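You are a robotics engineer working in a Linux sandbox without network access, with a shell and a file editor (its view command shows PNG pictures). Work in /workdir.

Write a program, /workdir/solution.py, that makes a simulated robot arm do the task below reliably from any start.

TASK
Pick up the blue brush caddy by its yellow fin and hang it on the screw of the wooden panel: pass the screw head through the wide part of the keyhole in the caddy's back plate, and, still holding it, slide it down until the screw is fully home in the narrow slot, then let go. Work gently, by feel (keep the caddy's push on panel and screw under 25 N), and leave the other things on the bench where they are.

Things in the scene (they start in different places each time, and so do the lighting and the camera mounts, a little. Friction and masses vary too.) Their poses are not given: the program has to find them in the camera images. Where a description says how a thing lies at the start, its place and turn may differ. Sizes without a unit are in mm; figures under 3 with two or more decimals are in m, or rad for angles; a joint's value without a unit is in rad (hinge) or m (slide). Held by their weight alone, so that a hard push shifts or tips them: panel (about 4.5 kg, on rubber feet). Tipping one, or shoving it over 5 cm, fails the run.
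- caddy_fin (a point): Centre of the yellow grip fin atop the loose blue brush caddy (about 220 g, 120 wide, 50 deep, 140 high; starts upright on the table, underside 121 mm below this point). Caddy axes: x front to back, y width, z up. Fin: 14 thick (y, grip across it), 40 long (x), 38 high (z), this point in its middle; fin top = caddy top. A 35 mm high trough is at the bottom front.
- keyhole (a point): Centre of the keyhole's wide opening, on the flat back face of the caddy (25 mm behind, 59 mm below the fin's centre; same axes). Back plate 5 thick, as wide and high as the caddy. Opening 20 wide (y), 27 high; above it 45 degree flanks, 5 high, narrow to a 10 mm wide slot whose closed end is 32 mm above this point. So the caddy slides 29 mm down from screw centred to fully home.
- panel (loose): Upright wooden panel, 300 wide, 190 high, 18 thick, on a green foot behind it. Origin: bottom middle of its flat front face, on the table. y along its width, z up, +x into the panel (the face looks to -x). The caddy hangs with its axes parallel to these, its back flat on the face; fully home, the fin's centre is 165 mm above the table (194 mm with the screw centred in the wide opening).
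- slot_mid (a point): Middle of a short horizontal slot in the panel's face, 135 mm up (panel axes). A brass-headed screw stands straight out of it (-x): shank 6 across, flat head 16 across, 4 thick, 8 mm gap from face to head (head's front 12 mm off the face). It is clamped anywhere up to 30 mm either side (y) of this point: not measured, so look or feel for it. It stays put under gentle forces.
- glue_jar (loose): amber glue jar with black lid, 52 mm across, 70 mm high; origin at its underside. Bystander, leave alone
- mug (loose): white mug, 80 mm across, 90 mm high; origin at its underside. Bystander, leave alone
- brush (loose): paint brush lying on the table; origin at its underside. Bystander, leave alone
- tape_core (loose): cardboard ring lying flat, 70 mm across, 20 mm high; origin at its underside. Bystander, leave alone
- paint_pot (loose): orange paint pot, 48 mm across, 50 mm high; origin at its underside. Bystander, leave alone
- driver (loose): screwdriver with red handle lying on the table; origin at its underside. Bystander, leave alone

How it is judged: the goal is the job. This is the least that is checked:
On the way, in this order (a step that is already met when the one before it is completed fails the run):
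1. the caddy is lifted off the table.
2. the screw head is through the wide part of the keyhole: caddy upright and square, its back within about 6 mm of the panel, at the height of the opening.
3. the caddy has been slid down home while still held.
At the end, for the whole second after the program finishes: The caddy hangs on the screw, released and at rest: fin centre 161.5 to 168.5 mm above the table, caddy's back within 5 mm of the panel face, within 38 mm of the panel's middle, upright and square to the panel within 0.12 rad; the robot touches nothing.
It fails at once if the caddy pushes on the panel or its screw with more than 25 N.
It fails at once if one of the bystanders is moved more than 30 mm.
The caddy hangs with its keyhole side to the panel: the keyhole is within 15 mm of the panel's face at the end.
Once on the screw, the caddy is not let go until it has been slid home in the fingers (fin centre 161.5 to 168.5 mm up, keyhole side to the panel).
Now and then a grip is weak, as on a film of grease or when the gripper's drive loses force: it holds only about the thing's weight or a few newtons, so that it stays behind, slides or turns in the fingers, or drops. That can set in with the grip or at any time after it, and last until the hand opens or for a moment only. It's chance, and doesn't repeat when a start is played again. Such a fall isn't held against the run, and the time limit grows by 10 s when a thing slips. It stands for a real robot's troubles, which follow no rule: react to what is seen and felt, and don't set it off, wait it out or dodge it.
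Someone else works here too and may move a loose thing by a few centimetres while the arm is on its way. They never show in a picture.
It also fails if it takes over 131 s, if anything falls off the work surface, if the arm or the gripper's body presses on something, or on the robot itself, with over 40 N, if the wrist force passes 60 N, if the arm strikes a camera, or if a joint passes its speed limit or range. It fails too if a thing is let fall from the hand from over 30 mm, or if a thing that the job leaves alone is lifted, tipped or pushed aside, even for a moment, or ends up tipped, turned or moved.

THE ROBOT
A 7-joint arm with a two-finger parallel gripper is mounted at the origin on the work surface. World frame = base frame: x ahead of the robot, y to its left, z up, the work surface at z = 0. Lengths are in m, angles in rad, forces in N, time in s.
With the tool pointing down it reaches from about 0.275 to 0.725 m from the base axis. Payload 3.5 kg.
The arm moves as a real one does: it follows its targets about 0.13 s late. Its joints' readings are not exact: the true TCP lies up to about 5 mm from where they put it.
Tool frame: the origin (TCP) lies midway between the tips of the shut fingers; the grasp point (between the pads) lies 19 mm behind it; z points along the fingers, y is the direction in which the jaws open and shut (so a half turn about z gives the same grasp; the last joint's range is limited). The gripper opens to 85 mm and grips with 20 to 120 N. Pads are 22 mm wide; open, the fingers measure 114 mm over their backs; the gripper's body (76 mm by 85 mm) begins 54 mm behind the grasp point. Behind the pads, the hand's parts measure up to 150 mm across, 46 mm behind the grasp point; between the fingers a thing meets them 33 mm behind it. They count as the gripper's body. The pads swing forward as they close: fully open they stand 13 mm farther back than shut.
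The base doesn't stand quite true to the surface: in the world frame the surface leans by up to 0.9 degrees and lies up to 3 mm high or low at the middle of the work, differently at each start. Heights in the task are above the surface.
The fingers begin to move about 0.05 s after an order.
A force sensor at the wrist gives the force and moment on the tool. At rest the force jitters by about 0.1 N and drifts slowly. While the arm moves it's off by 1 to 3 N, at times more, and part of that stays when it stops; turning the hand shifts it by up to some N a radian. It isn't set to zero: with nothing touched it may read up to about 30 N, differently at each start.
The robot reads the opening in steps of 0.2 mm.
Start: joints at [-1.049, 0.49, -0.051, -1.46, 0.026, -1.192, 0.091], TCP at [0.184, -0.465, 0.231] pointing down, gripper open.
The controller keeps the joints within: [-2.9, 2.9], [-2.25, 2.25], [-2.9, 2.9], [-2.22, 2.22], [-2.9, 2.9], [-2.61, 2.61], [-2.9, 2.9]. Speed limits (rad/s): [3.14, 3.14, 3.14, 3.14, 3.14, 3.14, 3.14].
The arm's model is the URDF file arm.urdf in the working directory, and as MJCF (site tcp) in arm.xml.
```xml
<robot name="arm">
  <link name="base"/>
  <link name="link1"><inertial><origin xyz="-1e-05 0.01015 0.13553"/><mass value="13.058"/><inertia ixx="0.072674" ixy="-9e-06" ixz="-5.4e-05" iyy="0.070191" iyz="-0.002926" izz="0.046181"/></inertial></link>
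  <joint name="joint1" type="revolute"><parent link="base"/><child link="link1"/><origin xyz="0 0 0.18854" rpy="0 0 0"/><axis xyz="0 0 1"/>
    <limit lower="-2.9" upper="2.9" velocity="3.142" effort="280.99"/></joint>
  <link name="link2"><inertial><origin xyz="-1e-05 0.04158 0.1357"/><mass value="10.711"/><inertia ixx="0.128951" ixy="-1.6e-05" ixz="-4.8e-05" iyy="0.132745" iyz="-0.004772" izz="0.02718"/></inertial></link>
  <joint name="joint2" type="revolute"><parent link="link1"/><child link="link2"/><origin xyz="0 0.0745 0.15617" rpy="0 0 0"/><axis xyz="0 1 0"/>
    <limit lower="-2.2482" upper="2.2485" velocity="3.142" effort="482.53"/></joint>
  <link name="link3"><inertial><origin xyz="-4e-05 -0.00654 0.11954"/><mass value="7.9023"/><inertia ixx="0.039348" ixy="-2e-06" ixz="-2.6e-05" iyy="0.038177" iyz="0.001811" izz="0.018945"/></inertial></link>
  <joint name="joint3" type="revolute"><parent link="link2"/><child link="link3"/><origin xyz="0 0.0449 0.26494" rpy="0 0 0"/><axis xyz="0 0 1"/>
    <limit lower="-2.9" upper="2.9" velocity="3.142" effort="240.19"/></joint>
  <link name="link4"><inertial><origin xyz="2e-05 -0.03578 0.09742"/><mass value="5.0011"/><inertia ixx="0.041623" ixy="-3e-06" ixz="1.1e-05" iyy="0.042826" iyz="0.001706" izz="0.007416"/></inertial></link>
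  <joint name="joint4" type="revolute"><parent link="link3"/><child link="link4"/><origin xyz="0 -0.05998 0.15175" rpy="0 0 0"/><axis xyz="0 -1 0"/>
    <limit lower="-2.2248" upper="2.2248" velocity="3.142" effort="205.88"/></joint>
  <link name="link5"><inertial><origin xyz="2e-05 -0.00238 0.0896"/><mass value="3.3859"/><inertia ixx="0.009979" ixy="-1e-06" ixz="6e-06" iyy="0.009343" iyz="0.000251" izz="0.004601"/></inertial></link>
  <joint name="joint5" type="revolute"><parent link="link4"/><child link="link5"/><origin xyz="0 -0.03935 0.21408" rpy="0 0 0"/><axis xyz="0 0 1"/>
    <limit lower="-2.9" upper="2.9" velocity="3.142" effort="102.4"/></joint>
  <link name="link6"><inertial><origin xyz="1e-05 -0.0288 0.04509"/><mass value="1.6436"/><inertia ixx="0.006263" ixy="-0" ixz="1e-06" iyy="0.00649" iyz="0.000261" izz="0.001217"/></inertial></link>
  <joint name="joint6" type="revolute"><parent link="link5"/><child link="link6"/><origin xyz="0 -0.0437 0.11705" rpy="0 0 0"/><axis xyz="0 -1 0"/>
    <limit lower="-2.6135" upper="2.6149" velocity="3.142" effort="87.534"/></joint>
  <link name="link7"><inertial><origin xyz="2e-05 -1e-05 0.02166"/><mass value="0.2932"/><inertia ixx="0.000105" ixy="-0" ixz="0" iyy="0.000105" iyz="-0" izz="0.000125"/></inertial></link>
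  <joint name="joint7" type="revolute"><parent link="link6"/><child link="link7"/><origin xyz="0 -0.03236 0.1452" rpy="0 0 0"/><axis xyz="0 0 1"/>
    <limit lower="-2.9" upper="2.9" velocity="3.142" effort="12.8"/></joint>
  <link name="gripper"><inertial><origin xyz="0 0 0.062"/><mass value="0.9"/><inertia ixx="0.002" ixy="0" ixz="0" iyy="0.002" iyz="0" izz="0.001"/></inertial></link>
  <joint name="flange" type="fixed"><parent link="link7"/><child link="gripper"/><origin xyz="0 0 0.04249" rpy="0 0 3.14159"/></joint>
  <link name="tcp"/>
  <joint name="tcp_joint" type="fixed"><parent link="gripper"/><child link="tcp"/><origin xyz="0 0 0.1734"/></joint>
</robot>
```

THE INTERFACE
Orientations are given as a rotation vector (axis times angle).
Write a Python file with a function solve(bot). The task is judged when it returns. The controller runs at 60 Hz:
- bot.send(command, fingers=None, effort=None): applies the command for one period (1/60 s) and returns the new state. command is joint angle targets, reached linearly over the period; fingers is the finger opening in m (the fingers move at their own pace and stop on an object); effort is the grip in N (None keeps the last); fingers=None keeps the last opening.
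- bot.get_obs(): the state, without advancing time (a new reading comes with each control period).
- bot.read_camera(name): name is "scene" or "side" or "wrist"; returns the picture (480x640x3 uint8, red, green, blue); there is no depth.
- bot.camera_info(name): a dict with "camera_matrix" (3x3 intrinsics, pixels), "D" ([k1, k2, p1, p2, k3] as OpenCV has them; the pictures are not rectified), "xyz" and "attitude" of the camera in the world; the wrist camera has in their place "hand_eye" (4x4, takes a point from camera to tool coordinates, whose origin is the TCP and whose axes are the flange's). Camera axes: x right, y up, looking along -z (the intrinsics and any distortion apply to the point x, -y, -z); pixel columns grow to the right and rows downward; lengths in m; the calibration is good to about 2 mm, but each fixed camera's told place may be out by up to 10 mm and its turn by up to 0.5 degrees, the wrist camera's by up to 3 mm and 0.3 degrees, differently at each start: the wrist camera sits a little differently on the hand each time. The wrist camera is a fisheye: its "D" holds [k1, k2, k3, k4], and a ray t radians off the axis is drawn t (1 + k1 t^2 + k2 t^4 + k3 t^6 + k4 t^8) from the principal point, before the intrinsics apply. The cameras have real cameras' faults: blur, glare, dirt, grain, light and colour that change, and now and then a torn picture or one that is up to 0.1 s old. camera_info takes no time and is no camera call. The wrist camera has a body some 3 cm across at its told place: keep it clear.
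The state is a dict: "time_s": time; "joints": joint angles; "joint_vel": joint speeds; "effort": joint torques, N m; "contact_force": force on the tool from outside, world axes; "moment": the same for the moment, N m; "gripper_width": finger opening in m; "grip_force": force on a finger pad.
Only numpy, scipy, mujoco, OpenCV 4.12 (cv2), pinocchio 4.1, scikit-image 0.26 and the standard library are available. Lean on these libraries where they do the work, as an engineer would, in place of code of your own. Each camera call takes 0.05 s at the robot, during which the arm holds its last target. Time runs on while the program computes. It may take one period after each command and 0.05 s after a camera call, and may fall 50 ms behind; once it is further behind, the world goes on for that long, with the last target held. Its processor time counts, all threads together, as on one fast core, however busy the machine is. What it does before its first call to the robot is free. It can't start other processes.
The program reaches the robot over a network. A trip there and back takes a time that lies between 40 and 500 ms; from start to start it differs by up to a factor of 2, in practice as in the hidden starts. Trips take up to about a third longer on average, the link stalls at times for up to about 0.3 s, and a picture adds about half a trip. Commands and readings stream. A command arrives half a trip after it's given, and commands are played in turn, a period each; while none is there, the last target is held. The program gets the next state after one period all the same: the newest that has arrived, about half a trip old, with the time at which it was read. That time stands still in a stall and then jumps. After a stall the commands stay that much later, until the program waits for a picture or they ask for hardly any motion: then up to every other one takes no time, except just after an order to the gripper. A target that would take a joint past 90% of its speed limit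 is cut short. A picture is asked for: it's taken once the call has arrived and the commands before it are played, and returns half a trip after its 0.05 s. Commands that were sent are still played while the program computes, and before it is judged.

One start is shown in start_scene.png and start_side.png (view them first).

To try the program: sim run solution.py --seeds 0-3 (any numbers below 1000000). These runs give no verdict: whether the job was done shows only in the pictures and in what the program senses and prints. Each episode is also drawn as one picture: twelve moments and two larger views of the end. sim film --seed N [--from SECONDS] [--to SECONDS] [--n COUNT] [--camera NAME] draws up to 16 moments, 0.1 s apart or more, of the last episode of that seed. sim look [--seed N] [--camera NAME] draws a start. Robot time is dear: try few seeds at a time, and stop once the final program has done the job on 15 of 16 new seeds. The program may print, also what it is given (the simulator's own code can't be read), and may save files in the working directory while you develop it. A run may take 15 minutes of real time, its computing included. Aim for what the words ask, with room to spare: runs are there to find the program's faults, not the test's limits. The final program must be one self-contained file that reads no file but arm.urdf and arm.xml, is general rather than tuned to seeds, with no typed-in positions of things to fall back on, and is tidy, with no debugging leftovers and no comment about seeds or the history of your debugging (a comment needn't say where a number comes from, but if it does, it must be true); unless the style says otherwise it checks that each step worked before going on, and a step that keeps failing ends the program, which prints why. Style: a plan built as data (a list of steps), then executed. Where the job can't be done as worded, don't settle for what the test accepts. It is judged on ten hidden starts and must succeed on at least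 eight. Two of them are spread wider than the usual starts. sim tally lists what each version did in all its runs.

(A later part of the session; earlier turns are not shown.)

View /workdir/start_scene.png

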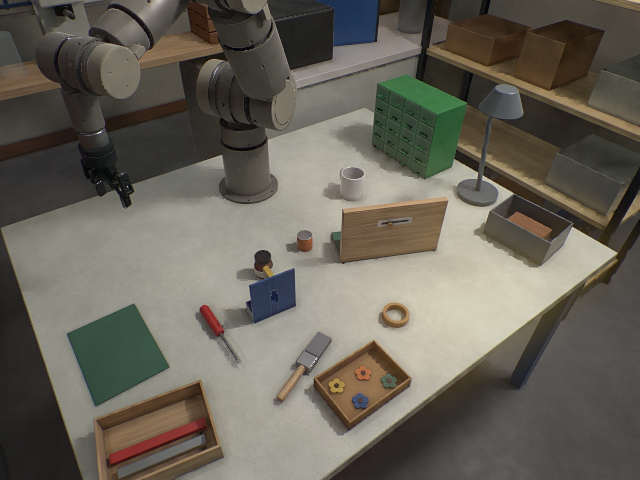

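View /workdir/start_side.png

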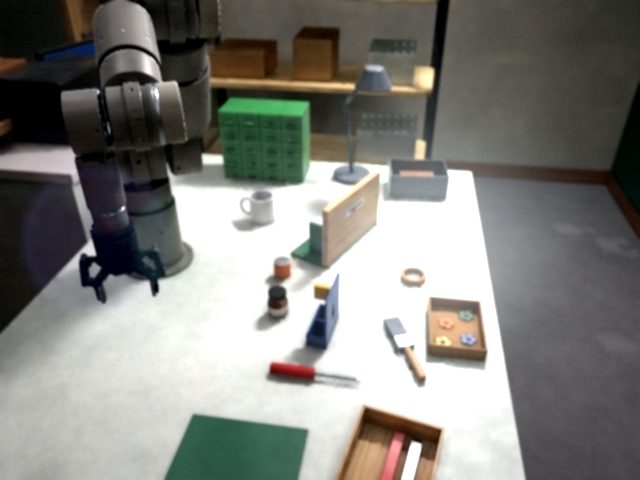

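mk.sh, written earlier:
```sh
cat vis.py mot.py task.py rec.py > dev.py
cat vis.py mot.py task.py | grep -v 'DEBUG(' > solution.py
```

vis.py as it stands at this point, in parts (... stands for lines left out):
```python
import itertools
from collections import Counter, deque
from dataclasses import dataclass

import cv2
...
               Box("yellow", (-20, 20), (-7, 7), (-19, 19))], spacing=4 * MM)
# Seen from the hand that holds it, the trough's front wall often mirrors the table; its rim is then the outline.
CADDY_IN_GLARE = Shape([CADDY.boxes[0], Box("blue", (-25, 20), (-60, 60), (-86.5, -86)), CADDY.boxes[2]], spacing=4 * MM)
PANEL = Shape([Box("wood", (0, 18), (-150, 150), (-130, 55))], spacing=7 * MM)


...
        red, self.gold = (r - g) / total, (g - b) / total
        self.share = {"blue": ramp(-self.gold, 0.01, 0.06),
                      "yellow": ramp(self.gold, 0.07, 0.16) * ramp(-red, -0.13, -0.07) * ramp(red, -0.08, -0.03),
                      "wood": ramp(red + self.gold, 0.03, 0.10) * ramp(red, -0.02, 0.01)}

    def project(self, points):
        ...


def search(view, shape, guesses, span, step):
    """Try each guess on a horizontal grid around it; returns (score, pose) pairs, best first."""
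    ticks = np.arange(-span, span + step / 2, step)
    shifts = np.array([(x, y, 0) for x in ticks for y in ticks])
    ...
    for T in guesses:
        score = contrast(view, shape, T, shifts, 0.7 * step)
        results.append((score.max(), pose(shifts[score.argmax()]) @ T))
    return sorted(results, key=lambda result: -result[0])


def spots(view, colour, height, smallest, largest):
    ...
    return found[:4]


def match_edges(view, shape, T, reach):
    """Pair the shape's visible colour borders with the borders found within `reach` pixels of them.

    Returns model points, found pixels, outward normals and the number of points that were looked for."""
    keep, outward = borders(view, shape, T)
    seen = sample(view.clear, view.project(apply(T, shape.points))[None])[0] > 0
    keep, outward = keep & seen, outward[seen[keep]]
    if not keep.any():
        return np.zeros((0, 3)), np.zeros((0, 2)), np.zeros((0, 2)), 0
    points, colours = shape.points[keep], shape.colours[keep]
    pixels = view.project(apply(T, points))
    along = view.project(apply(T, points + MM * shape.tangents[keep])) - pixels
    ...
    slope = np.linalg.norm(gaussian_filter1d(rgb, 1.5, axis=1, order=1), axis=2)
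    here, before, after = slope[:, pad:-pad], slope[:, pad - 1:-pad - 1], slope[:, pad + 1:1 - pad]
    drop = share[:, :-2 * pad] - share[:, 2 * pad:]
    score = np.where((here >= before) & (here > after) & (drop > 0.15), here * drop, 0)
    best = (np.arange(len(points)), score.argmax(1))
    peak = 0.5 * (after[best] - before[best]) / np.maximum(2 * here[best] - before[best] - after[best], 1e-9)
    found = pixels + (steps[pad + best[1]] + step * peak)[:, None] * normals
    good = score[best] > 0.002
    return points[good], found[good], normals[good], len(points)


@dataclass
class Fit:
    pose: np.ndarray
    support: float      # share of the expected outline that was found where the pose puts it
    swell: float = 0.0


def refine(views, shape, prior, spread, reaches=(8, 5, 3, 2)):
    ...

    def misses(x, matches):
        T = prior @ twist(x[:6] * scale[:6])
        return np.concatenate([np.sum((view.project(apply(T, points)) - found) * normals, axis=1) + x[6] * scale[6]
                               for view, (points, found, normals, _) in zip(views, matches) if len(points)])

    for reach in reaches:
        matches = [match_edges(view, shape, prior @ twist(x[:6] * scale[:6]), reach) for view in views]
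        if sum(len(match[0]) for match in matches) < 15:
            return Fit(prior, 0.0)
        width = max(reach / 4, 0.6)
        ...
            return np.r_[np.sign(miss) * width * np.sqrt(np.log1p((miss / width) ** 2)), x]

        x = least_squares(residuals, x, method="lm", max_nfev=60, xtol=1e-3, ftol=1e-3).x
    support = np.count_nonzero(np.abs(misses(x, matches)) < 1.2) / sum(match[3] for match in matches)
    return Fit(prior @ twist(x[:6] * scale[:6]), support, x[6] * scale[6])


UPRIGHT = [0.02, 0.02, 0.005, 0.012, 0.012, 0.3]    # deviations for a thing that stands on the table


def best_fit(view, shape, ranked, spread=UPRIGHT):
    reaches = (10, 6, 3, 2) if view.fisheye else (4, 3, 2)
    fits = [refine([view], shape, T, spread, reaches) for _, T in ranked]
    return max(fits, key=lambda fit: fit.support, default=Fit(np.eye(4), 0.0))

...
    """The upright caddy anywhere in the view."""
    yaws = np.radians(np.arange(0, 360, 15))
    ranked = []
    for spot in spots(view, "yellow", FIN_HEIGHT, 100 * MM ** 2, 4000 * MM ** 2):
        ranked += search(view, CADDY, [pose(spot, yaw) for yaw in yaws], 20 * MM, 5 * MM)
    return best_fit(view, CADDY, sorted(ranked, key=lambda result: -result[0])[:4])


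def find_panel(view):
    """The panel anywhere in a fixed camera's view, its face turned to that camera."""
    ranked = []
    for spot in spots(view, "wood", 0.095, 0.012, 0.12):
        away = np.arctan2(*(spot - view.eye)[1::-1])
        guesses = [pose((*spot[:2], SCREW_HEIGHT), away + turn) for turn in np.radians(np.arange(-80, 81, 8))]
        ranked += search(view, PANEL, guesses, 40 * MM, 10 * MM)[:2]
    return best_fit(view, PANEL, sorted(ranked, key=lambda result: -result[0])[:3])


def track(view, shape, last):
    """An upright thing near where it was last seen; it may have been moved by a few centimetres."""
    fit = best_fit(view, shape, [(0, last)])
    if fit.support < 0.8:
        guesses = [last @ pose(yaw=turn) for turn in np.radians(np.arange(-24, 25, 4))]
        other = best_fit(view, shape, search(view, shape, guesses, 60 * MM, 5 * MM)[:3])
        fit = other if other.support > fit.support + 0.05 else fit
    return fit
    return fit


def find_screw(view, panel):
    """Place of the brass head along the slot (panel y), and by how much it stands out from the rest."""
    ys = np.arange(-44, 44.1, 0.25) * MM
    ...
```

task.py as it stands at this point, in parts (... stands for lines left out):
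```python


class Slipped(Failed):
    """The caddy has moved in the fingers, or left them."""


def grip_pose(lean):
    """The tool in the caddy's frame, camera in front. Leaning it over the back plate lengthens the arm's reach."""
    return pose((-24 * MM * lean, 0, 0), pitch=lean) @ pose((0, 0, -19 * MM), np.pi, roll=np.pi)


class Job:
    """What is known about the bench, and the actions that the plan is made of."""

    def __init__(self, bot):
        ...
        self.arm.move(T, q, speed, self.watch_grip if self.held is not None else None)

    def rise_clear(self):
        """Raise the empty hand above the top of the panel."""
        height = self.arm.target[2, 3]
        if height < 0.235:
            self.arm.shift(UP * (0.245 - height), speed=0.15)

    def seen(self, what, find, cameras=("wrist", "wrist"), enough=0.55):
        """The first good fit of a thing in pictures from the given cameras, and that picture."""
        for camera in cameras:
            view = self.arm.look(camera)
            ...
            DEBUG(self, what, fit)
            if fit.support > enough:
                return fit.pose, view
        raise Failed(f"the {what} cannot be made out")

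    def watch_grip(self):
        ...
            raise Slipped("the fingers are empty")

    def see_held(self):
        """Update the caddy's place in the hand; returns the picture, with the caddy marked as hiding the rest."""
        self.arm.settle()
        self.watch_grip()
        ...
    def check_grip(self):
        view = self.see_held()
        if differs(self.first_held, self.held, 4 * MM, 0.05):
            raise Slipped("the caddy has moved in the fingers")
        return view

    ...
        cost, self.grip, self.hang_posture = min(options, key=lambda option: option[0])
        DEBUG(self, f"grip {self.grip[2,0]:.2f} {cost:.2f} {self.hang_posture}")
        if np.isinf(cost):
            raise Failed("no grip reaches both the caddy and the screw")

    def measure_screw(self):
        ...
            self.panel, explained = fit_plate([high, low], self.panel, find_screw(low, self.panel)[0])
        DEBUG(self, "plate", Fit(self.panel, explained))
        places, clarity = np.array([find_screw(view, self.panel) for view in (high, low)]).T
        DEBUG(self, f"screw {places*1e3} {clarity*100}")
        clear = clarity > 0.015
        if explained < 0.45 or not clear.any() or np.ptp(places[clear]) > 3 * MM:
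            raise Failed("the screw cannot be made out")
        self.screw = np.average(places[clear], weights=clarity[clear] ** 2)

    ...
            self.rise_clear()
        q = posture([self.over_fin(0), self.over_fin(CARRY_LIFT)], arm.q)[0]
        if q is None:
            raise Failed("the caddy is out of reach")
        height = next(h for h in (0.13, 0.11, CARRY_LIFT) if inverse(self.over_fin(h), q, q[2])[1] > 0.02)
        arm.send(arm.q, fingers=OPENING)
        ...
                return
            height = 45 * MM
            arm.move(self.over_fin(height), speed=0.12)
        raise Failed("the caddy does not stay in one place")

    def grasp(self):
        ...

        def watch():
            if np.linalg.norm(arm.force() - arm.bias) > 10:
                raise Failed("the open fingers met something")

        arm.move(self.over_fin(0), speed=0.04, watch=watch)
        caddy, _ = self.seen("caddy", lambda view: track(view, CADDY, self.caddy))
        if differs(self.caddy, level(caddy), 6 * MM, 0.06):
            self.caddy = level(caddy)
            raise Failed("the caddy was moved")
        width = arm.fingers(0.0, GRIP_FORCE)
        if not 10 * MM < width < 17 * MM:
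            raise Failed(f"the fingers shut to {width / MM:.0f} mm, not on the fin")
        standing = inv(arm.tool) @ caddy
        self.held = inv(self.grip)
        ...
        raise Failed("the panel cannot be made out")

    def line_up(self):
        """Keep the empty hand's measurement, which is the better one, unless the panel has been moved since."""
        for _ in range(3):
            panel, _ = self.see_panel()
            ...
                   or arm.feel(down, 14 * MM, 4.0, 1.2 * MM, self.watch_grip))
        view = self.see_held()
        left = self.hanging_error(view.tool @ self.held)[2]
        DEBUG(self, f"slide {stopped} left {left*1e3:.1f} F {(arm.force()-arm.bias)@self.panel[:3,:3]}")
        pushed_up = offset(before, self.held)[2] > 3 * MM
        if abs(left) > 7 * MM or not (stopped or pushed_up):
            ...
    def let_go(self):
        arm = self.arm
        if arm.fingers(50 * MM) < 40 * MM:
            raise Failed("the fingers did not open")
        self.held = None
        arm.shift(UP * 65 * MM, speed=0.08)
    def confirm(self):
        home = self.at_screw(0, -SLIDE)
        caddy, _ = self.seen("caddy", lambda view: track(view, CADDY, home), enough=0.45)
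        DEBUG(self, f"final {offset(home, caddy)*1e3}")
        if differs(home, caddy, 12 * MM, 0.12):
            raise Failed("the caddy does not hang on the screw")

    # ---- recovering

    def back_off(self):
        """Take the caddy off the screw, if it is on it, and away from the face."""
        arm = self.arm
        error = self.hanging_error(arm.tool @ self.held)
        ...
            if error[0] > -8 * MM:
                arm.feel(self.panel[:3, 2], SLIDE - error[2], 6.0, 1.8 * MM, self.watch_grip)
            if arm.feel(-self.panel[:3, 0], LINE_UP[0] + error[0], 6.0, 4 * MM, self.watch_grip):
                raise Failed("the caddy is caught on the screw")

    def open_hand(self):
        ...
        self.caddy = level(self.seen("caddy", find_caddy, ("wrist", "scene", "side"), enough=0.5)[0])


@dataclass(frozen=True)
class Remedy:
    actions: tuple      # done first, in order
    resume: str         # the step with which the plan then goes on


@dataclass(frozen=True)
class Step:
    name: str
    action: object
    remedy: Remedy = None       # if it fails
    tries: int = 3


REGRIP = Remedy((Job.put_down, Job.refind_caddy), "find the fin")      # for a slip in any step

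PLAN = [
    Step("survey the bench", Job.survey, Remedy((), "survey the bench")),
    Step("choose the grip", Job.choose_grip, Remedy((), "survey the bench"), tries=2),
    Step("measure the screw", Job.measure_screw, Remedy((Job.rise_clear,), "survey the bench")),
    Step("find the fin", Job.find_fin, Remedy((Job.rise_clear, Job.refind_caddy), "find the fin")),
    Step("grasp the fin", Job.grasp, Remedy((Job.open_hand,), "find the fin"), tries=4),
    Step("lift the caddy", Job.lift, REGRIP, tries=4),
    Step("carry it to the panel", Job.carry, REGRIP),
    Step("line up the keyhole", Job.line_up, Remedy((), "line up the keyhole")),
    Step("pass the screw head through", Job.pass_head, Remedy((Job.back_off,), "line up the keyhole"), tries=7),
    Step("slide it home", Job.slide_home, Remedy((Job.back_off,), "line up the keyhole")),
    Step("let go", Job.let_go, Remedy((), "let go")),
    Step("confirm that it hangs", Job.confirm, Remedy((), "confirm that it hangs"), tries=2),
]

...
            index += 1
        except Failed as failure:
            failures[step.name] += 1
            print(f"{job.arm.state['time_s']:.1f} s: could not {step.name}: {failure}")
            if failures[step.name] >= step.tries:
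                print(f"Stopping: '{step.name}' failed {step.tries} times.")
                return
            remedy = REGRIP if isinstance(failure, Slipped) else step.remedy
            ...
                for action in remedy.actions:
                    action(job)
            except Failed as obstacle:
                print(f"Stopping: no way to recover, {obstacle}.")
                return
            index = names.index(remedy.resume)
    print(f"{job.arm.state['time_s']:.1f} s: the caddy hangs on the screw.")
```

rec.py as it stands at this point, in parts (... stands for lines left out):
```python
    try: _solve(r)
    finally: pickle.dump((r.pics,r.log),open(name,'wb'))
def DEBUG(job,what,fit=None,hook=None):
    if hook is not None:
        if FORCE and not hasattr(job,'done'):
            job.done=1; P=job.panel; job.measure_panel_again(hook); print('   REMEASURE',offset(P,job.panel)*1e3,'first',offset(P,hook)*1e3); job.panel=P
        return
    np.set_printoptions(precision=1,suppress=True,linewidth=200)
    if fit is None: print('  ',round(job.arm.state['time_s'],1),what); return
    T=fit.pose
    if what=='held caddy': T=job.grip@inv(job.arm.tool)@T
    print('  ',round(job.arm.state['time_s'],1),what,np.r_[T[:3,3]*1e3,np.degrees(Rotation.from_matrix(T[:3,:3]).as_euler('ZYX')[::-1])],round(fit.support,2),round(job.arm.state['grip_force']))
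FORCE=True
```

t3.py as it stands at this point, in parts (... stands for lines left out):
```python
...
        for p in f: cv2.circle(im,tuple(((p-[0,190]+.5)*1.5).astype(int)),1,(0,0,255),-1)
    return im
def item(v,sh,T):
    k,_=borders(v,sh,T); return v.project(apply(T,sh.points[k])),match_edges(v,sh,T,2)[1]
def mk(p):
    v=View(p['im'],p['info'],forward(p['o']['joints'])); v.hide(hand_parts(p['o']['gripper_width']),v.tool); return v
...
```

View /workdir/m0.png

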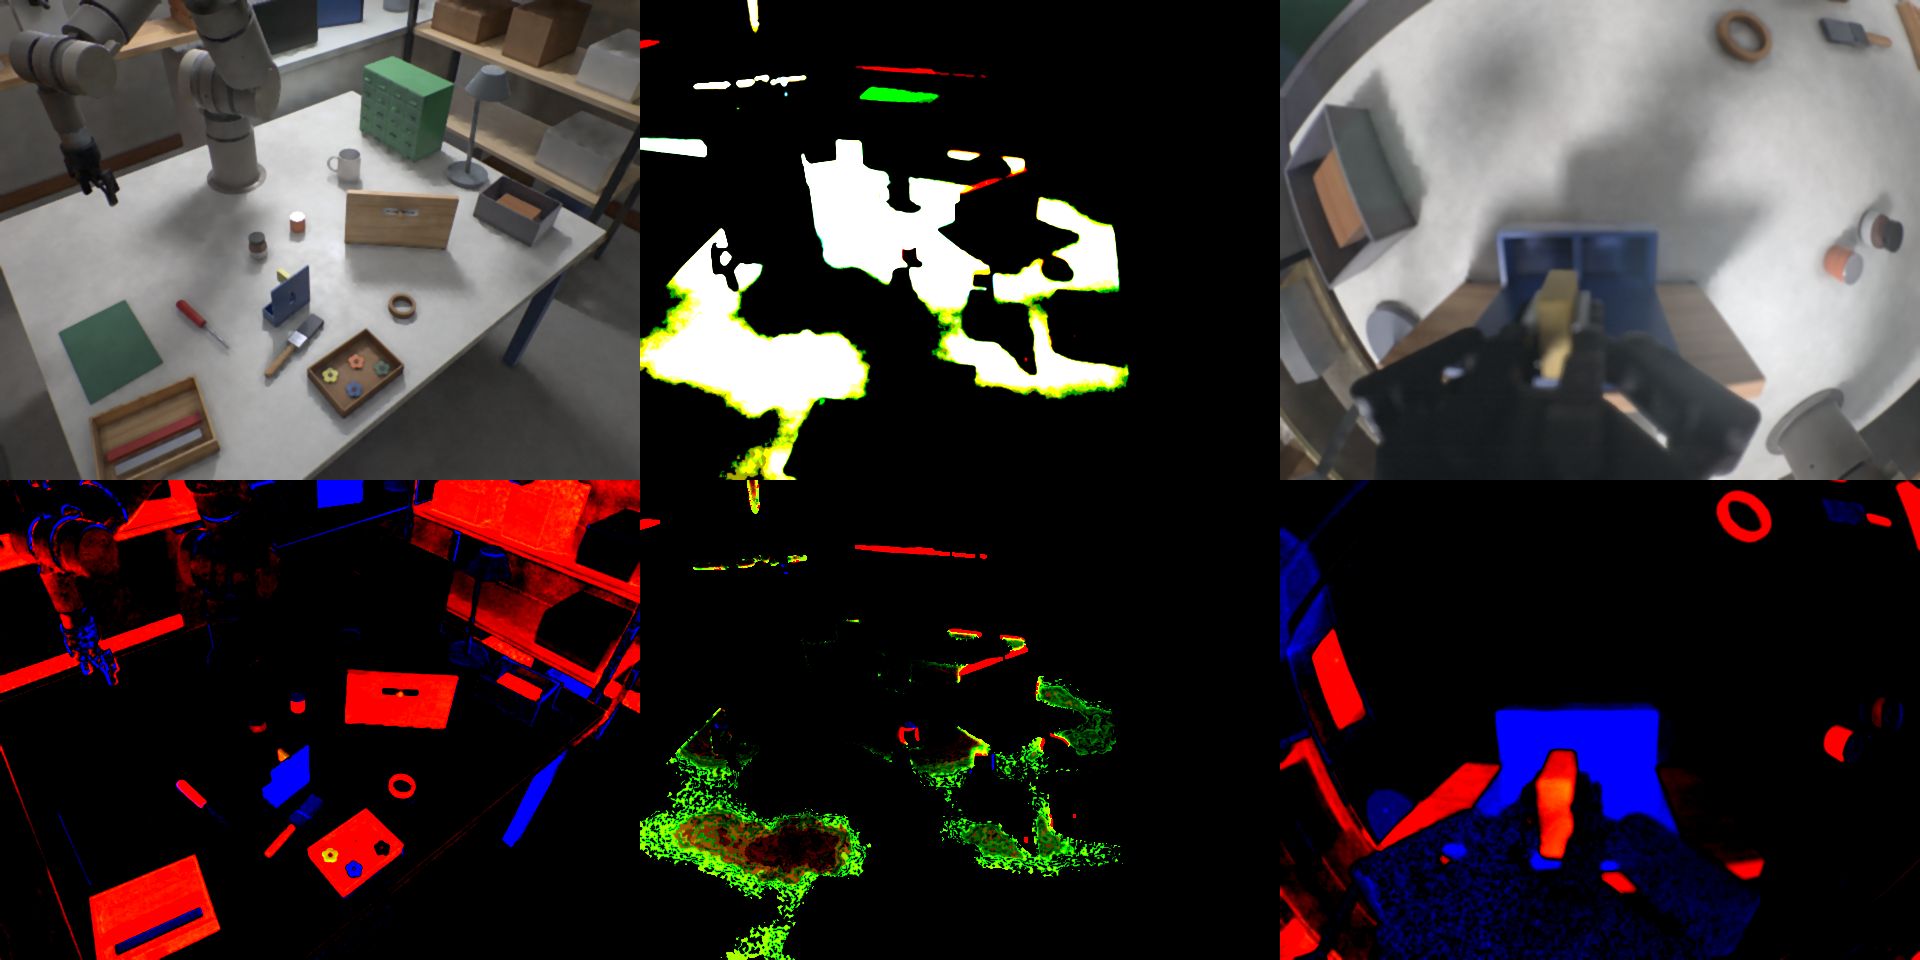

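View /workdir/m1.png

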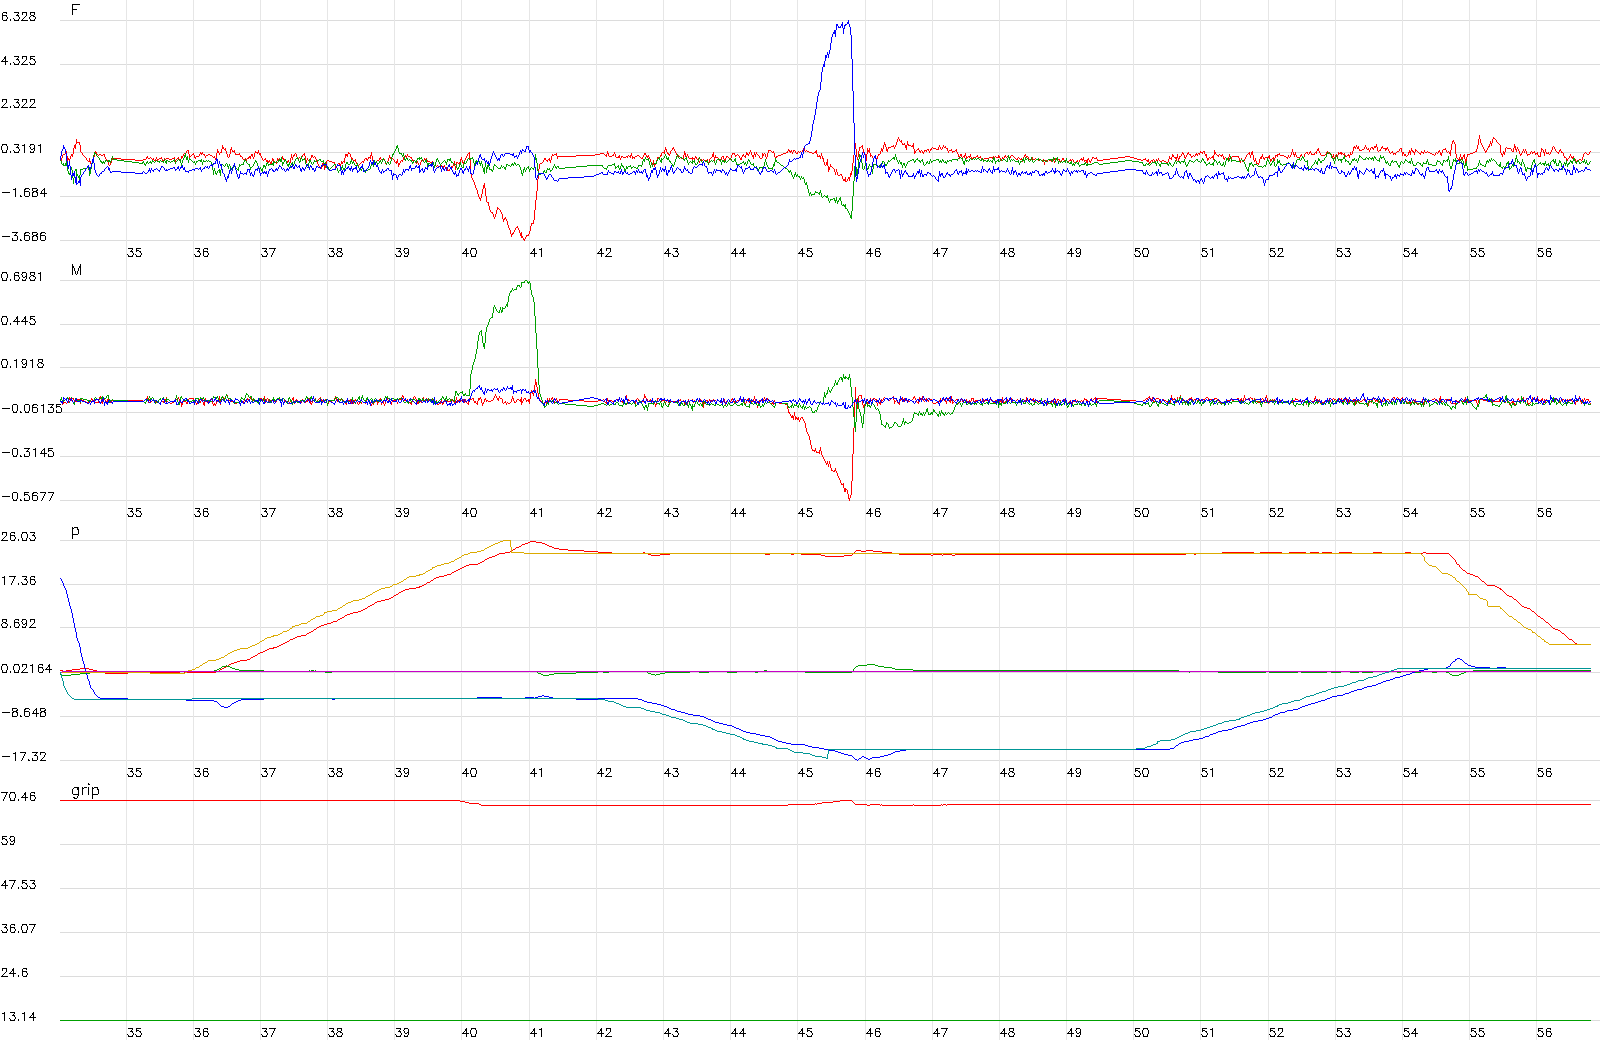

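```bash
cd /workdir; python - <<'E'
def rep(s,a,b,n=1):
    assert s.count(a)>=1,a
    return s.replace(a,b)
s=open('vis.py').read()
s=rep(s,'''    for spot in spots(view, "yellow", FIN_HEIGHT, 100 * MM ** 2, 4000 * MM ** 2):
        ranked += search(view, CADDY, [pose(spot, yaw) for yaw in yaws], 20 * MM, 5 * MM)
''','''    for spot in spots(view, "yellow", FIN_HEIGHT, 100 * MM ** 2, 4000 * MM ** 2):
        ranked += search(view, CADDY, [pose(spot, yaw) for yaw in yaws], 20 * MM, 5 * MM)
    for spot in spots(view, "blue", FIN_HEIGHT + CADDY_MIDDLE[2], 2000 * MM ** 2, 30000 * MM ** 2):
        ranked += search(view, CADDY, [pose(spot, yaw) @ pose(-CADDY_MIDDLE) for yaw in yaws], 30 * MM, 6 * MM)
''')
s=rep(s,"[:4])\n\n\ndef find_panel","[:5])\n\n\ndef find_panel")
s=rep(s,"PANEL = Shape","CADDY_MIDDLE = np.array([10, 0, -65]) * MM\nPANEL = Shape")
s=rep(s,"ramp(red + self.gold, 0.03, 0.10)","ramp(red + self.gold, 0.025, 0.09)")
s=rep(s,'''    score = np.where((here >= before) & (here > after) & (drop > 0.15), here * drop, 0)
''','''    sharp = (reach <= 3) & (drop > -0.05) & (here > 0.015)       # glare can bleach a colour but leave its border
    score = np.where((here >= before) & (here > after) & ((drop > 0.15) | sharp), here * np.maximum(drop, 0.15), 0)
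''')
s=rep(s,'''    return points[good], found[good], normals[good], len(points)
''','''    credit = np.where(drop[best] > 0.15, 1.0, 0.6)
    return Match(points[good], found[good], normals[good], credit[good], len(points))
''')
s=rep(s,"        return np.zeros((0, 3)), np.zeros((0, 2)), np.zeros((0, 2)), 0\n","        return Match(np.zeros((0, 3)), np.zeros((0, 2)), np.zeros((0, 2)), np.zeros(0), 0)\n")
s=rep(s,'''of them.

    Returns model points, found pixels, outward normals and the number of points that were looked for."""''','''of them."""''')
s=rep(s,"def match_edges",'''@dataclass
class Match:
    points: np.ndarray      # on the shape
    found: np.ndarray       # pixels
    normals: np.ndarray     # outward, in the picture
    credit: np.ndarray      # less for a border without the right colours
    sought: int


def match_edges''')
s=rep(s,'''np.sum((view.project(apply(T, points)) - found) * normals, axis=1) + x[6] * scale[6]
                               for view, (points, found, normals, _) in zip(views, matches) if len(points)])''','''np.sum((view.project(apply(T, match.points)) - match.found) * match.normals, axis=1)
                               for view, match in zip(views, matches)]) + x[6] * scale[6]''')
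s=rep(s,"len(match[0])","len(match.points)")
s=rep(s,'''    support = np.count_nonzero(np.abs(misses(x, matches)) < 1.2) / sum(match[3] for match in matches)
    return Fit(prior @ twist(x[:6] * scale[:6]), support, x[6] * scale[6])''','''    credit = np.concatenate([match.credit for match in matches])[np.abs(misses(x, matches)) < 1.2]
    return Fit(prior @ twist(x[:6] * scale[:6]), credit.sum() / sum(match.sought for match in matches))''')
s=rep(s,"    swell: float = 0.0\n","")
s=rep(s,"def find_screw",'''def bare_under(view, caddy):
    """Whether the view shows nothing but table where the caddy would stand."""
    x, y = np.meshgrid(np.arange(-45, 36, 2.0), np.arange(-80, 81, 2.0))
    floor = np.stack([x * MM, y * MM, np.full(x.shape, -FIN_HEIGHT)], axis=-1).reshape(-1, 3)
    rgb = sample(view.rgb, view.project(apply(caddy, floor)).reshape(*x.shape, 2))
    light = rgb.mean(2)
    odd = (np.ptp(rgb, axis=2) > 0.22 * light) | (light < 0.2) | (np.hypot(*np.gradient(light)) > 0.1)
    return odd.mean() < 0.005


def find_screw''')
open('vis.py','w').write(s)
E
cat > task.py <<'E'


# ---------------------------------------------------------------- the job

UP = np.array([0.0, 0.0, 1.0])
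GRIP_FORCE = 80
OPENING = 70 * MM
CARRY_LIFT = 82 * MM            # the caddy's underside passes over the glue jar
SLIDE = 29 * MM                 # from the screw centred in the wide opening to fully home
KEYHOLE = np.array([25, 0, -59]) * MM

# Stations before the screw, as (gap between the caddy's back and the face, rise of the keyhole over the screw).
# The caddy goes in a little low, as the opening leaves more room above the round head than below it.
HIGH_LOOK = (10 * MM, 70 * MM)
LOW_LOOK = (40 * MM, 15 * MM)
LINED_UP = (18 * MM, -2 * MM)
ON_FACE = (0.7 * MM, -2 * MM)
HOME = (0.0, -SLIDE)
ON_TABLE = (40 * MM, FIN_HEIGHT + KEYHOLE[2] - SCREW_HEIGHT)
AIMS = np.array([(0, 0, 0), (0, 2.5, -2), (0, -2.5, -2)]) * MM     # offsets tried in turn if the head is missed


class Slipped(Failed):
    """The caddy has moved in the fingers, or left them."""


class ScrewLost(Failed):
    """The screw is not where it was measured."""


def grip_pose(lean):
    """The tool in the caddy's frame, camera in front. Leaning it over the back plate lengthens the arm's reach."""
    return pose((-24 * MM * lean, 0, 0), pitch=lean) @ pose((0, 0, -19 * MM), np.pi, roll=np.pi)


class Job:
    """What is known about the bench, and the actions that the plan is made of."""

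    def __init__(self, bot):
        self.arm = Arm(bot)
        self.caddy = self.panel = None      # poses in the world; the caddy's where it last stood
        self.screw = 0.0                    # place along the slot
        self.lean = self.grip = None        # tool in the caddy's frame, as planned
        self.held = self.first_held = None  # caddy in the tool's frame: as last seen, and when the fingers shut
        self.sideways = []                  # its place across the pads, which cannot change, in each picture so far
        self.pick_posture = self.hang_posture = None
        self.room_at_panel = False          # whether the caddy could be stood before the panel
        self.turning_point = None           # where it was turned to the panel, once it has been
        self.engaged = False                # whether the head has been through the keyhole
        self.misses = 0

    def at_screw(self, gap, rise):
        return self.panel @ pose(np.array([-gap, self.screw, rise]) - KEYHOLE)

    def over_fin(self, height):
        return pose(UP * height) @ self.caddy @ self.grip

    def keyhole_offset(self):
        """The held caddy's gap to the face, and the rise of its keyhole over the screw."""
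        x, _, z = apply(inv(self.panel) @ self.arm.tool @ self.held, KEYHOLE)
        return -x, z

    def go(self, T, like, speed):
        """Move to T in a posture like the given one, so that the arm's errors repeat."""
        q, freedom = inverse(T, like, like[2])
        if freedom < 0.02 or np.any(np.abs(q) > JOINT_LIMITS - 0.02):
            q = posture([T], like)[0]
        self.arm.move(T, q, speed, self.watch_grip)

    def bring_caddy(self, caddy, speed):
        self.go(caddy @ inv(self.held), self.hang_posture, speed)

    def rise_clear(self):
        """Raise the empty hand above the top of the panel."""
        height = self.arm.target[2, 3]
        if height < 0.225:
            self.arm.shift(UP * (0.235 - height), speed=0.15)

    def seen(self, what, find, cameras=("wrist", "wrist"), enough=0.5):
        """The first good fit of a thing in pictures from the given cameras, and that picture."""
        for camera in cameras:
            view = self.arm.look(camera)
            fit = find(view)
            DEBUG(self, what, fit)
            if fit.support > enough:
                return fit.pose, view
        raise Failed(f"the {what} cannot be made out")

    # ---- watching the grip and the panel

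    def watch_grip(self):
        if self.held is not None and self.arm.state["gripper_width"] < 8 * MM:
            self.held = None
            raise Slipped("the caddy has left the fingers")

    def see_held(self):
        """Update the caddy's place in the hand; returns the picture, with the caddy marked as hiding the rest."""
        def find(view):
            self.watch_grip()
            return track_held(view, view.tool @ self.held, view.tool @ self.first_held)

        try:
            caddy, view = self.seen("held caddy", find, enough=0.45)
        except Failed as failure:
            raise Slipped(failure) from failure
        self.held = inv(view.tool) @ caddy
        self.sideways.append(self.held[1, 3])
        self.held[1, 3] = np.median(self.sideways)
        view.hide(CADDY.parts, caddy)
        return view

    def check_grip(self):
        """A slip calls for a fresh grip, unless the caddy has been on the screw and must not be let go."""
        view = self.see_held()
        if differs(self.first_held, self.held, 4.5 * MM, 0.05) and not self.engaged:
            raise Slipped("the caddy has moved in the fingers")
        return view

    def check_panel(self, view):
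        still = refine([view], PANEL, self.panel, UPRIGHT, (3, 2))
        DEBUG(self, "still panel", still)
        if still.support < 0.7:
            other = track(view, PANEL, self.panel)
            DEBUG(self, "other panel", other)
            if other.support > max(still.support + 0.2, 0.7) and differs(self.panel, level(other.pose), 12 * MM, 0.06):
                self.panel = level(other.pose)
                raise ScrewLost("the panel has been moved")

    # ---- finding things

    def survey(self):
        cameras = ("scene", "scene", "side", "wrist")
        panel, view = self.seen("panel", find_panel, cameras)
        self.panel, self.screw = level(panel), find_screw(view, panel)[0]
        self.caddy = level(self.seen("caddy", find_caddy, cameras)[0])

    def choose_grip(self):
        """The least lean with which both the caddy and the screw are in easy reach."""
        options = []
        for lean in (0, 0.08, 0.16, 0.24):
            self.grip = grip_pose(lean)
            q, cost = posture([self.at_screw(*station) @ self.grip for station in (HIGH_LOOK, LOW_LOOK, HOME)])
            cost += posture([self.over_fin(0), self.over_fin(CARRY_LIFT)])[1]
            options.append((cost + 5 * lean, lean, q))
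            if cost < 0.4:
                break
        cost, self.lean, self.hang_posture = min(options, key=lambda option: option[0])
        self.grip = grip_pose(self.lean)
        DEBUG(self, f"grip {self.lean:.2f} {cost:.2f} {self.hang_posture} screw {self.screw*1e3:.1f}")
        if np.isinf(cost):
            raise Failed("no grip reaches both the caddy and the screw")

    def measure_screw(self):
        """Two close pictures with the empty hand, held as it will be when hanging the caddy."""
        self.rise_clear()
        self.go(self.at_screw(*HIGH_LOOK) @ self.grip, self.hang_posture, speed=0.3)
        panel, high = self.seen("panel", lambda view: track(view, PANEL, self.panel))
        self.panel = level(panel)
        gap, rise = LOW_LOOK
        self.go(self.at_screw(gap - 60 * MM * self.lean, rise) @ self.grip, self.hang_posture, speed=0.1)
        low = self.arm.look()
        self.check_panel(low)
        panel = level(refine([high, low], PANEL, self.panel, UPRIGHT, (4, 3, 2)).pose)
        DEBUG(self, "outline", Fit(panel, 0))
        for _ in range(2):
            panel, explained = fit_plate([high, low], panel, find_screw(low, panel)[0])
        DEBUG(self, "plate", Fit(panel, explained))
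        places, clarity = np.array([find_screw(view, panel) for view in (high, low)]).T
        DEBUG(self, f"screw {places*1e3} {clarity*100}")
        agreed = (clarity > 0.01) & (np.abs(places - np.median([*places, self.screw])) < 3 * MM)
        if explained < 0.35 or not agreed.any():
            raise Failed("the screw cannot be made out")
        self.panel, self.screw = panel, np.average(places[agreed], weights=clarity[agreed] ** 2)
        self.room_at_panel = bare_under(low, self.at_screw(*ON_TABLE))
        DEBUG(self, f"room {self.room_at_panel}")
        self.misses = 0

    # ---- picking up

    def find_fin(self):
        """Come down over the fin, looking again until it is seen to lie between the fingers."""
        arm = self.arm
        if differs(arm.target, self.over_fin(0.1), 0.08, 0.5):
            self.rise_clear()
        q = posture([self.over_fin(0), self.over_fin(CARRY_LIFT)], arm.q)[0]
        if q is None:
            raise Failed("the caddy is out of reach")
        height = next(h for h in (0.13, 0.11, CARRY_LIFT) if inverse(self.over_fin(h), q, q[2])[1] > 0.02)
        arm.send(arm.q, fingers=OPENING)
        self.go(self.over_fin(height), q, speed=0.3)
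        for _ in range(4):
            aimed = self.caddy
            self.caddy = level(self.seen("caddy", lambda view: track(view, CADDY, aimed))[0])
            if height < 50 * MM and not differs(aimed, self.caddy, 6 * MM, 0.04):
                return
            height = 45 * MM
            self.go(self.over_fin(height), arm.q, speed=0.12)
        raise Failed("the caddy does not stay in one place")

    def grasp(self):
        arm = self.arm
        arm.move(self.over_fin(45 * MM))
        arm.zero()

        def watch():
            if np.linalg.norm(arm.force() - arm.bias) > 8:
                raise Failed("the open fingers met something")

        arm.move(self.over_fin(0), speed=0.04, watch=watch)
        caddy, view = self.seen("caddy", lambda view: track(view, CADDY, self.caddy))
        if differs(self.caddy, level(caddy), 6 * MM, 0.06):
            self.caddy = level(caddy)
            raise Failed("the caddy was moved")
        width = arm.fingers(0.0, GRIP_FORCE)
        if not 10 * MM < width < 17 * MM:
            raise Failed(f"the fingers shut to {width / MM:.0f} mm, not on the fin")
        self.held = inv(self.grip)
        self.held[:3, 3] = (inv(view.tool) @ caddy)[:3, 3] * [1, 0, 1]
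        self.first_held, self.pick_posture, self.turning_point = self.held, arm.q, None
        view = self.see_held()
        self.first_held, self.caddy = self.held, view.tool @ self.held

    def lift(self):
        self.arm.move(pose(UP * 12 * MM) @ self.arm.target, speed=0.04, watch=self.watch_grip)
        self.check_grip()

    def carry(self):
        """Turn the caddy while it is well clear of the panel, then bring it before the screw."""
        self.go(pose(UP * CARRY_LIFT) @ self.caddy @ inv(self.held), self.pick_posture, speed=0.1)
        if differs(self.caddy, self.at_screw(*ON_TABLE), 40 * MM, 0.15):
            y = apply(inv(self.panel), self.caddy[:3, 3])[1]
            point = self.panel @ pose((-0.1, np.clip(y, -0.25, 0.25), 0))
            point[2, 3] = self.caddy[2, 3] + CARRY_LIFT
            self.bring_caddy(point, speed=0.15)
            self.turning_point = point
            self.check_panel(self.check_grip())
        self.bring_caddy(self.at_screw(*LOW_LOOK), speed=0.15)

    # ---- hanging

    def line_up(self):
        self.check_panel(self.check_grip())
        self.bring_caddy(self.at_screw(*LINED_UP) @ pose(AIMS[self.misses % len(AIMS)]), speed=0.05)
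        self.check_panel(self.check_grip())

    def pass_head(self):
        """Feel for the face. A touch 12 mm early is the screw head beside the opening."""
        arm, inward = self.arm, self.panel[:3, 0]
        aim = pose(AIMS[self.misses % len(AIMS)])
        self.bring_caddy(self.at_screw(*LINED_UP) @ aim, speed=0.05)
        arm.zero()
        if not arm.feel(inward, LINED_UP[0] - 3 * MM, 3.0, 2.5 * MM, self.watch_grip):
            arm.feel(inward, 8 * MM, 2.0, 1.2 * MM, self.watch_grip)
        for _ in range(3):
            self.see_held()
            gap, rise = self.keyhole_offset()
            pitch = offset(self.panel, arm.tool @ self.held)[4]
            DEBUG(self, f"pass gap {gap*1e3:.1f} rise {rise*1e3:.1f} pitch {pitch:.3f} F {(arm.force()-arm.bias)@self.panel[:3,:3]}")
            if gap > 7 * MM:
                break
            self.engaged = True
            if rise < -12 * MM or (gap < 3.5 * MM and abs(pitch) < 0.03):
                return
            self.bring_caddy(self.at_screw(*ON_FACE) @ aim, speed=0.01)     # it gave way in the fingers: square it up
        self.misses += 1
        if self.misses % len(AIMS) == 0 and not self.engaged:
            raise ScrewLost("the head does not find the opening")
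        raise Failed(f"the caddy stays {gap / MM:.0f} mm off the face")

    def slide_home(self):
        """Home is where the screw stops the caddy, or, in a weak grip, pushes it up between the fingers."""
        arm, before = self.arm, self.held
        stopped = (arm.feel(-UP, self.keyhole_offset()[1] + SLIDE - 4 * MM, 5.0, 1.8 * MM, self.watch_grip)
                   or arm.feel(-UP, 13 * MM, 4.0, 1.2 * MM, self.watch_grip))
        self.see_held()
        left = self.keyhole_offset()[1] + SLIDE
        DEBUG(self, f"slide {stopped} left {left*1e3:.1f} F {(arm.force()-arm.bias)@self.panel[:3,:3]}")
        if not (-9 * MM < left < 5 * MM and (stopped or offset(before, self.held)[2] > 2.5 * MM)):
            raise Failed(f"the caddy is not felt to be home, {left / MM:.0f} mm above where it should be")
        if stopped:
            arm.shift(UP * 0.6 * MM)

    def let_go(self):
        self.held = None
        if self.arm.fingers(50 * MM) < 40 * MM:
            raise Failed("the fingers did not open")
        self.arm.shift(UP * 65 * MM, speed=0.08)

    def confirm(self):
        home = self.at_screw(*HOME)
        caddy, _ = self.seen("caddy", lambda view: best_fit(view, (CADDY, CADDY_IN_GLARE), [home]))
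        DEBUG(self, f"final {offset(home, caddy)*1e3}")
        if differs(home, caddy, 10 * MM, 0.12):
            raise Failed("the caddy does not hang on the screw")

    # ---- recovering

    def back_off(self):
        """Take the caddy off the screw, if it is on it, and away from the face."""
        arm = self.arm
        gap, rise = self.keyhole_offset()
        if gap < LINED_UP[0] - 3 * MM and abs(apply(inv(self.panel), arm.tool[:3, 3])[1]) < 0.1:
            if gap < 8 * MM:
                arm.feel(UP, ON_FACE[1] - rise, 6.0, 2.5 * MM, self.watch_grip)
            if arm.feel(-self.panel[:3, 0], LINED_UP[0] - gap, 8.0, 4 * MM, self.watch_grip):
                raise Failed("the caddy is caught on the screw")

    def stand_at(self, caddy, like):
        """Stand the held caddy on the table, by feel for the last few millimetres."""
        spot = caddy @ inv(self.held)
        if differs(self.arm.target, pose(UP * 12 * MM) @ spot, 20 * MM, 0.3):
            self.go(pose(UP * CARRY_LIFT) @ spot, like, speed=0.15)
        self.go(pose(UP * 4 * MM) @ spot, like, speed=0.08)
        self.arm.zero()
        self.arm.feel(-UP, 9 * MM, 2.5, 1.5 * MM)
        self.caddy = caddy

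    def put_back(self):
        """Stand the caddy where it was picked up, going the way it came."""
        if self.held is not None:
            self.back_off()
            if self.turning_point is not None:
                self.bring_caddy(self.turning_point, speed=0.15)
            self.stand_at(self.caddy, self.pick_posture)

    def put_down(self):
        """Stand the caddy on the nearest place known to be free."""
        if self.held is not None and self.turning_point is not None and self.room_at_panel:
            self.back_off()
            self.stand_at(self.at_screw(*ON_TABLE), self.hang_posture)
        else:
            self.put_back()

    def open_hand(self):
        self.held, self.engaged = None, False
        self.arm.fingers(OPENING)
        self.arm.shift(UP * max(0.185 - self.arm.target[2, 3], 0.02), speed=0.1)

    def refind_caddy(self):
        self.caddy = level(self.seen("caddy", find_caddy, ("wrist", "scene", "side"))[0])


# ---------------------------------------------------------------- the plan

@dataclass(frozen=True)
class Remedy:
    actions: tuple      # done first, in order
    resume: str         # the step with which the plan then goes on


@dataclass(frozen=True)
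class Step:
    name: str
    action: Callable    # raises Failed unless it has checked that it worked
    remedy: Remedy
    tries: int = 3


REGRIP = Remedy((Job.put_down, Job.open_hand, Job.refind_caddy), "find the fin")
REMEASURE = Remedy((Job.put_back, Job.open_hand), "choose the grip")
RETRY_ENTRY = Remedy((Job.back_off,), "line up the keyhole")
IN_ANY_STEP = {Slipped: REGRIP, ScrewLost: REMEASURE}

PLAN = [
    Step("survey the bench", Job.survey, Remedy((), "survey the bench")),
    Step("choose the grip", Job.choose_grip, Remedy((), "survey the bench"), tries=2),
    Step("measure the screw", Job.measure_screw, Remedy((), "choose the grip")),
    Step("find the fin", Job.find_fin, Remedy((Job.rise_clear, Job.refind_caddy), "find the fin")),
    Step("grasp the fin", Job.grasp, Remedy((Job.open_hand,), "find the fin"), tries=4),
    Step("lift the caddy", Job.lift, REGRIP, tries=4),
    Step("carry it to the panel", Job.carry, REMEASURE),
    Step("line up the keyhole", Job.line_up, REMEASURE),
    Step("pass the screw head through", Job.pass_head, RETRY_ENTRY, tries=6),
    Step("slide it home", Job.slide_home, RETRY_ENTRY),
    Step("let go", Job.let_go, Remedy((), "let go")),
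    Step("confirm that it hangs", Job.confirm, Remedy((), "confirm that it hangs"), tries=2),
]


def recover(job, remedy):
    """Carry out a remedy; returns the name of the step to go on with."""
    try:
        for action in remedy.actions:
            action(job)
    except Slipped as slip:
        print(f"While recovering: {slip}")
        return recover(job, REGRIP)
    return remedy.resume


def solve(bot):
    job, failures, index = Job(bot), Counter(), 0
    names = [step.name for step in PLAN]
    while index < len(PLAN):
        step = PLAN[index]
        try:
            step.action(job)
            index += 1
        except Failed as failure:
            failures[step.name] += 1
            print(f"{job.arm.state['time_s']:.1f} s: could not {step.name}: {failure}")
            if failures[step.name] >= step.tries:
                print(f"Stopping: '{step.name}' failed {step.tries} times.")
                return
            try:
                index = names.index(recover(job, IN_ANY_STEP.get(type(failure), step.remedy)))
            except Failed as obstacle:
                print(f"Stopping: no way to recover, {obstacle}.")
                return
    print(f"{job.arm.state['time_s']:.1f} s: the caddy hangs on the screw.")
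E
python - <<'E'
def rep(s,a,b,n=1):
    assert s.count(a)>=1,a
    return s.replace(a,b)
s=open('vis.py').read()
s=rep(s,'''def best_fit(view, shape, ranked, spread=UPRIGHT):
''','''def best_fit(view, shapes, guesses):
''')
s=rep(s,"refine([view], shape, T, spread, reaches) for _, T in ranked]","refine([view], shape, T, UPRIGHT, reaches) for T in guesses for shape in shapes]")
s=rep(s,"def best_fit",'''def leading(results, count):
    return [T for _, T in sorted(results, key=lambda result: -result[0])[:count]]


def best_fit''')
s=rep(s,"best_fit(view, CADDY, sorted(ranked, key=lambda result: -result[0])[:5])","best_fit(view, [CADDY], leading(ranked, 5))")
s=rep(s,"best_fit(view, PANEL, sorted(ranked, key=lambda result: -result[0])[:3])","best_fit(view, [PANEL], leading(ranked, 4))")
s=rep(s,"40 * MM, 10 * MM)[:2]","40 * MM, 10 * MM)")
s=rep(s,"best_fit(view, shape, [(0, last)])","best_fit(view, [shape], [last])")
s=rep(s,"best_fit(view, shape, search(view, shape, guesses, 60 * MM, 5 * MM)[:3])","best_fit(view, [shape], leading(search(view, shape, guesses, 60 * MM, 5 * MM), 3))")
s=rep(s,"    return sorted(results, key=lambda result: -result[0])\n","    return results\n")
s=rep(s,"returns (score, pose) pairs, best first.","returns its best score and pose there.")
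s=rep(s,"from dataclasses","from collections.abc import Callable\nfrom dataclasses")
open('vis.py','w').write(s)
s=open('rec.py').read()
a=s.index("    if hook is not"); b=s.index("    np.set_print"); s=s[:a]+s[b:]
open('rec.py','w').write(s)
E
sh mk.sh; mv old/* d/; cat > t8.py <<'E'
from t3 import *
import glob,time
for f in sorted(glob.glob('d/r_*.pkl')):
    pics,log=load(f); S=View(pics[0]['im'],pics[0]['info']); t=time.process_time(); p=find_panel(S); c=find_caddy(S); t=time.process_time()-t
    print(f[4:13],show(p.pose)[[0,1,5]],round(p.support,2),show(c.pose)[[0,1,5]],round(c.support,2),round(t,2),np.array(find_screw(S,p.pose))*1e3,end=' ')
    W=[p for p in pics if p['n']=='wrist' and 'o' in p]
    if not W: print(); continue
    V=[mk(q) for q in W[:2]]; a=track(V[0],PANEL,level(p.pose)); st=refine([V[1]],PANEL,level(a.pose),UPRIGHT,(3,2)); P=level(refine(V,PANEL,level(a.pose),UPRIGHT,(4,3,2)).pose)
    for i in range(2): P,ex=fit_plate(V,P,find_screw(V[1],P)[0])
    sc=find_screw(V[1],P)[0]
    print('|',round(a.support,2),round(st.support,2),round(ex,2),round(sc*1e3,1),bare_under(V[1],P@pose(np.array([-.04,sc,-.073])-KEYHOLE)),end=' still ')
    for q in W:
        if .01<q['o']['gripper_width']<.017:
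            v=mk(q); 
            if abs(wrap(heading(v.tool)-heading(P)-np.pi))>.1: continue
            v.hide(CADDY.parts,v.tool@inv(grip_pose(round(abs(v.tool[2,0])/.08)*.08)))
            print(round(refine([v],PANEL,P,UPRIGHT,(3,2)).support,2),'(%.2f)'%refine([v],PANEL,P@pose((0,.016,0)),UPRIGHT,(3,2)).support,end=' ')
    print()
E
sed -i 's/match_edges(v,sh,T,2)\[1\]/match_edges(v,sh,T,2).found/' t3.py; OMP_NUM_THREADS=1 python t8.py
```

```text
214539446 [525.9 190.7 142.5] 0.97 [ 591.8 -209.8 -139.6] 0.96 0.32 [-25.4  76. ] | 0.95 0.92 0.96 -25.9 True still 0.79 (0.27) 0.87 (0.32) 0.91 (0.28) 0.67 (0.28) 
214539460 [550.  149.7 135.4] 1.0 [ 668.2 -183.9 -110. ] 0.94 0.27 [ 6.2 57.1] | 0.86 0.96 0.81 5.9 True still 0.93 (0.19) 0.88 (0.26) 0.9 (0.30) 0.88 (0.29) 
214769752 [661.9 243.9 165.4] 0.96 [ 639.6 -120.4   61.3] 0.79 0.24 [-8.7 31.8] | 0.93 0.85 0.68 -11.1 True still 0.68 (0.68) 0.88 (0.87) 0.88 (0.86) 0.9 (0.28) 0.72 (0.30) 0.86 (0.25) 0.82 (0.21) 
214769795 [547.1 237.9 160.7] 0.85 [615.2 -77.8  -9.1] 1.0 0.32 [25.2 59.7] | 0.93 0.97 0.97 22.2 True still 0.69 (0.33) 0.88 (0.00) 0.85 (0.23) 0.86 (0.31) 0.83 (0.28) 
214769808 [470.6 267.8 140.2] 0.99 [ 526.3 -142.4  168.9] 0.87 0.26 [-11.6  46.9] | 0.91 0.9 0.8 -11.7 True still 0.0 (0.00) 0.9 (0.28) 0.83 (0.26) 0.89 (0.29) 0.84 (0.24) 
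214769893 [463.7 151.3 145. ] 0.95 [521.8 -65.9   4. ] 1.0 0.22 [28.2 73.4] | 0.88 0.96 0.96 29.6 True still 0.98 (0.00) 0.91 (0.00) 0.93 (0.19) 0.82 (0.25) 0.91 (0.31) 
215108950 [492.9 319.  159.8] 0.87 [ 558.8 -101.  -145.7] 0.95 0.3 [13.4 44.3] | 0.81 0.69 0.92 12.7 True still 0.87 (0.92) 0.75 (0.21) 0.74 (0.21) 0.73 (0.21) 0.72 (0.21) 0.74 (0.22) 0.72 (0.21) 
215108952 [491.6  97.1 132. ] 0.96 [ 474.6 -310.9  102.3] 0.92 0.27 [-21.6  67.5] | 0.98 0.95 0.75 -21.6 True still 0.0 (0.00) 0.97 (0.27) 0.95 (0.32) 0.95 (0.28) 0.97 (0.31) 0.96 (0.30) 0.93 (0.29) 
215109057 [599.1 200.  136.8] 1.0 [ 595.4 -188.1    6.9] 0.98 0.23 [ 0.5 51.6] 
215109078 [608.2 249.4 138.8] 0.97 [ 497.4 -240.2 -102.8] 0.89 0.27 [-9.3 52.7] | 0.82 0.94 0.69 -9.7 True still 1.0 (1.00) 0.97 (0.22) 0.97 (0.27) 0.96 (0.28) 0.97 (0.24) 0.92 (0.33) 0.8 (0.28) 
215124188 [593.4 152.1 141.3] 0.99 [ 634.3 -176.5 -109.6] 0.96 0.26 [-24.9  67.5] | 0.87 0.96 0.96 -25.0 True still 0.0 (0.00) 0.99 (0.30) 0.86 (0.32) 0.88 (0.30) 0.82 (0.31) 0.86 (0.33) 0.92 (0.32) 
215154943 [508.9 297.8 162.7] 0.96 [ 609.1 -214.6   19.8] 1.0 0.24 [11.2 56.7] | 0.92 0.93 0.86 9.3 True still 0.99 (0.62) 0.99 (0.21) 0.98 (0.26) 0.96 (0.25) 0.96 (0.26) 0.9 (0.33) 0.92 (0.26) 0.99 (0.23) 0.99 (0.99) 0.99 (0.22) 0.99 (0.24) 0.95 (0.31) 0.92 (0.26)
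```

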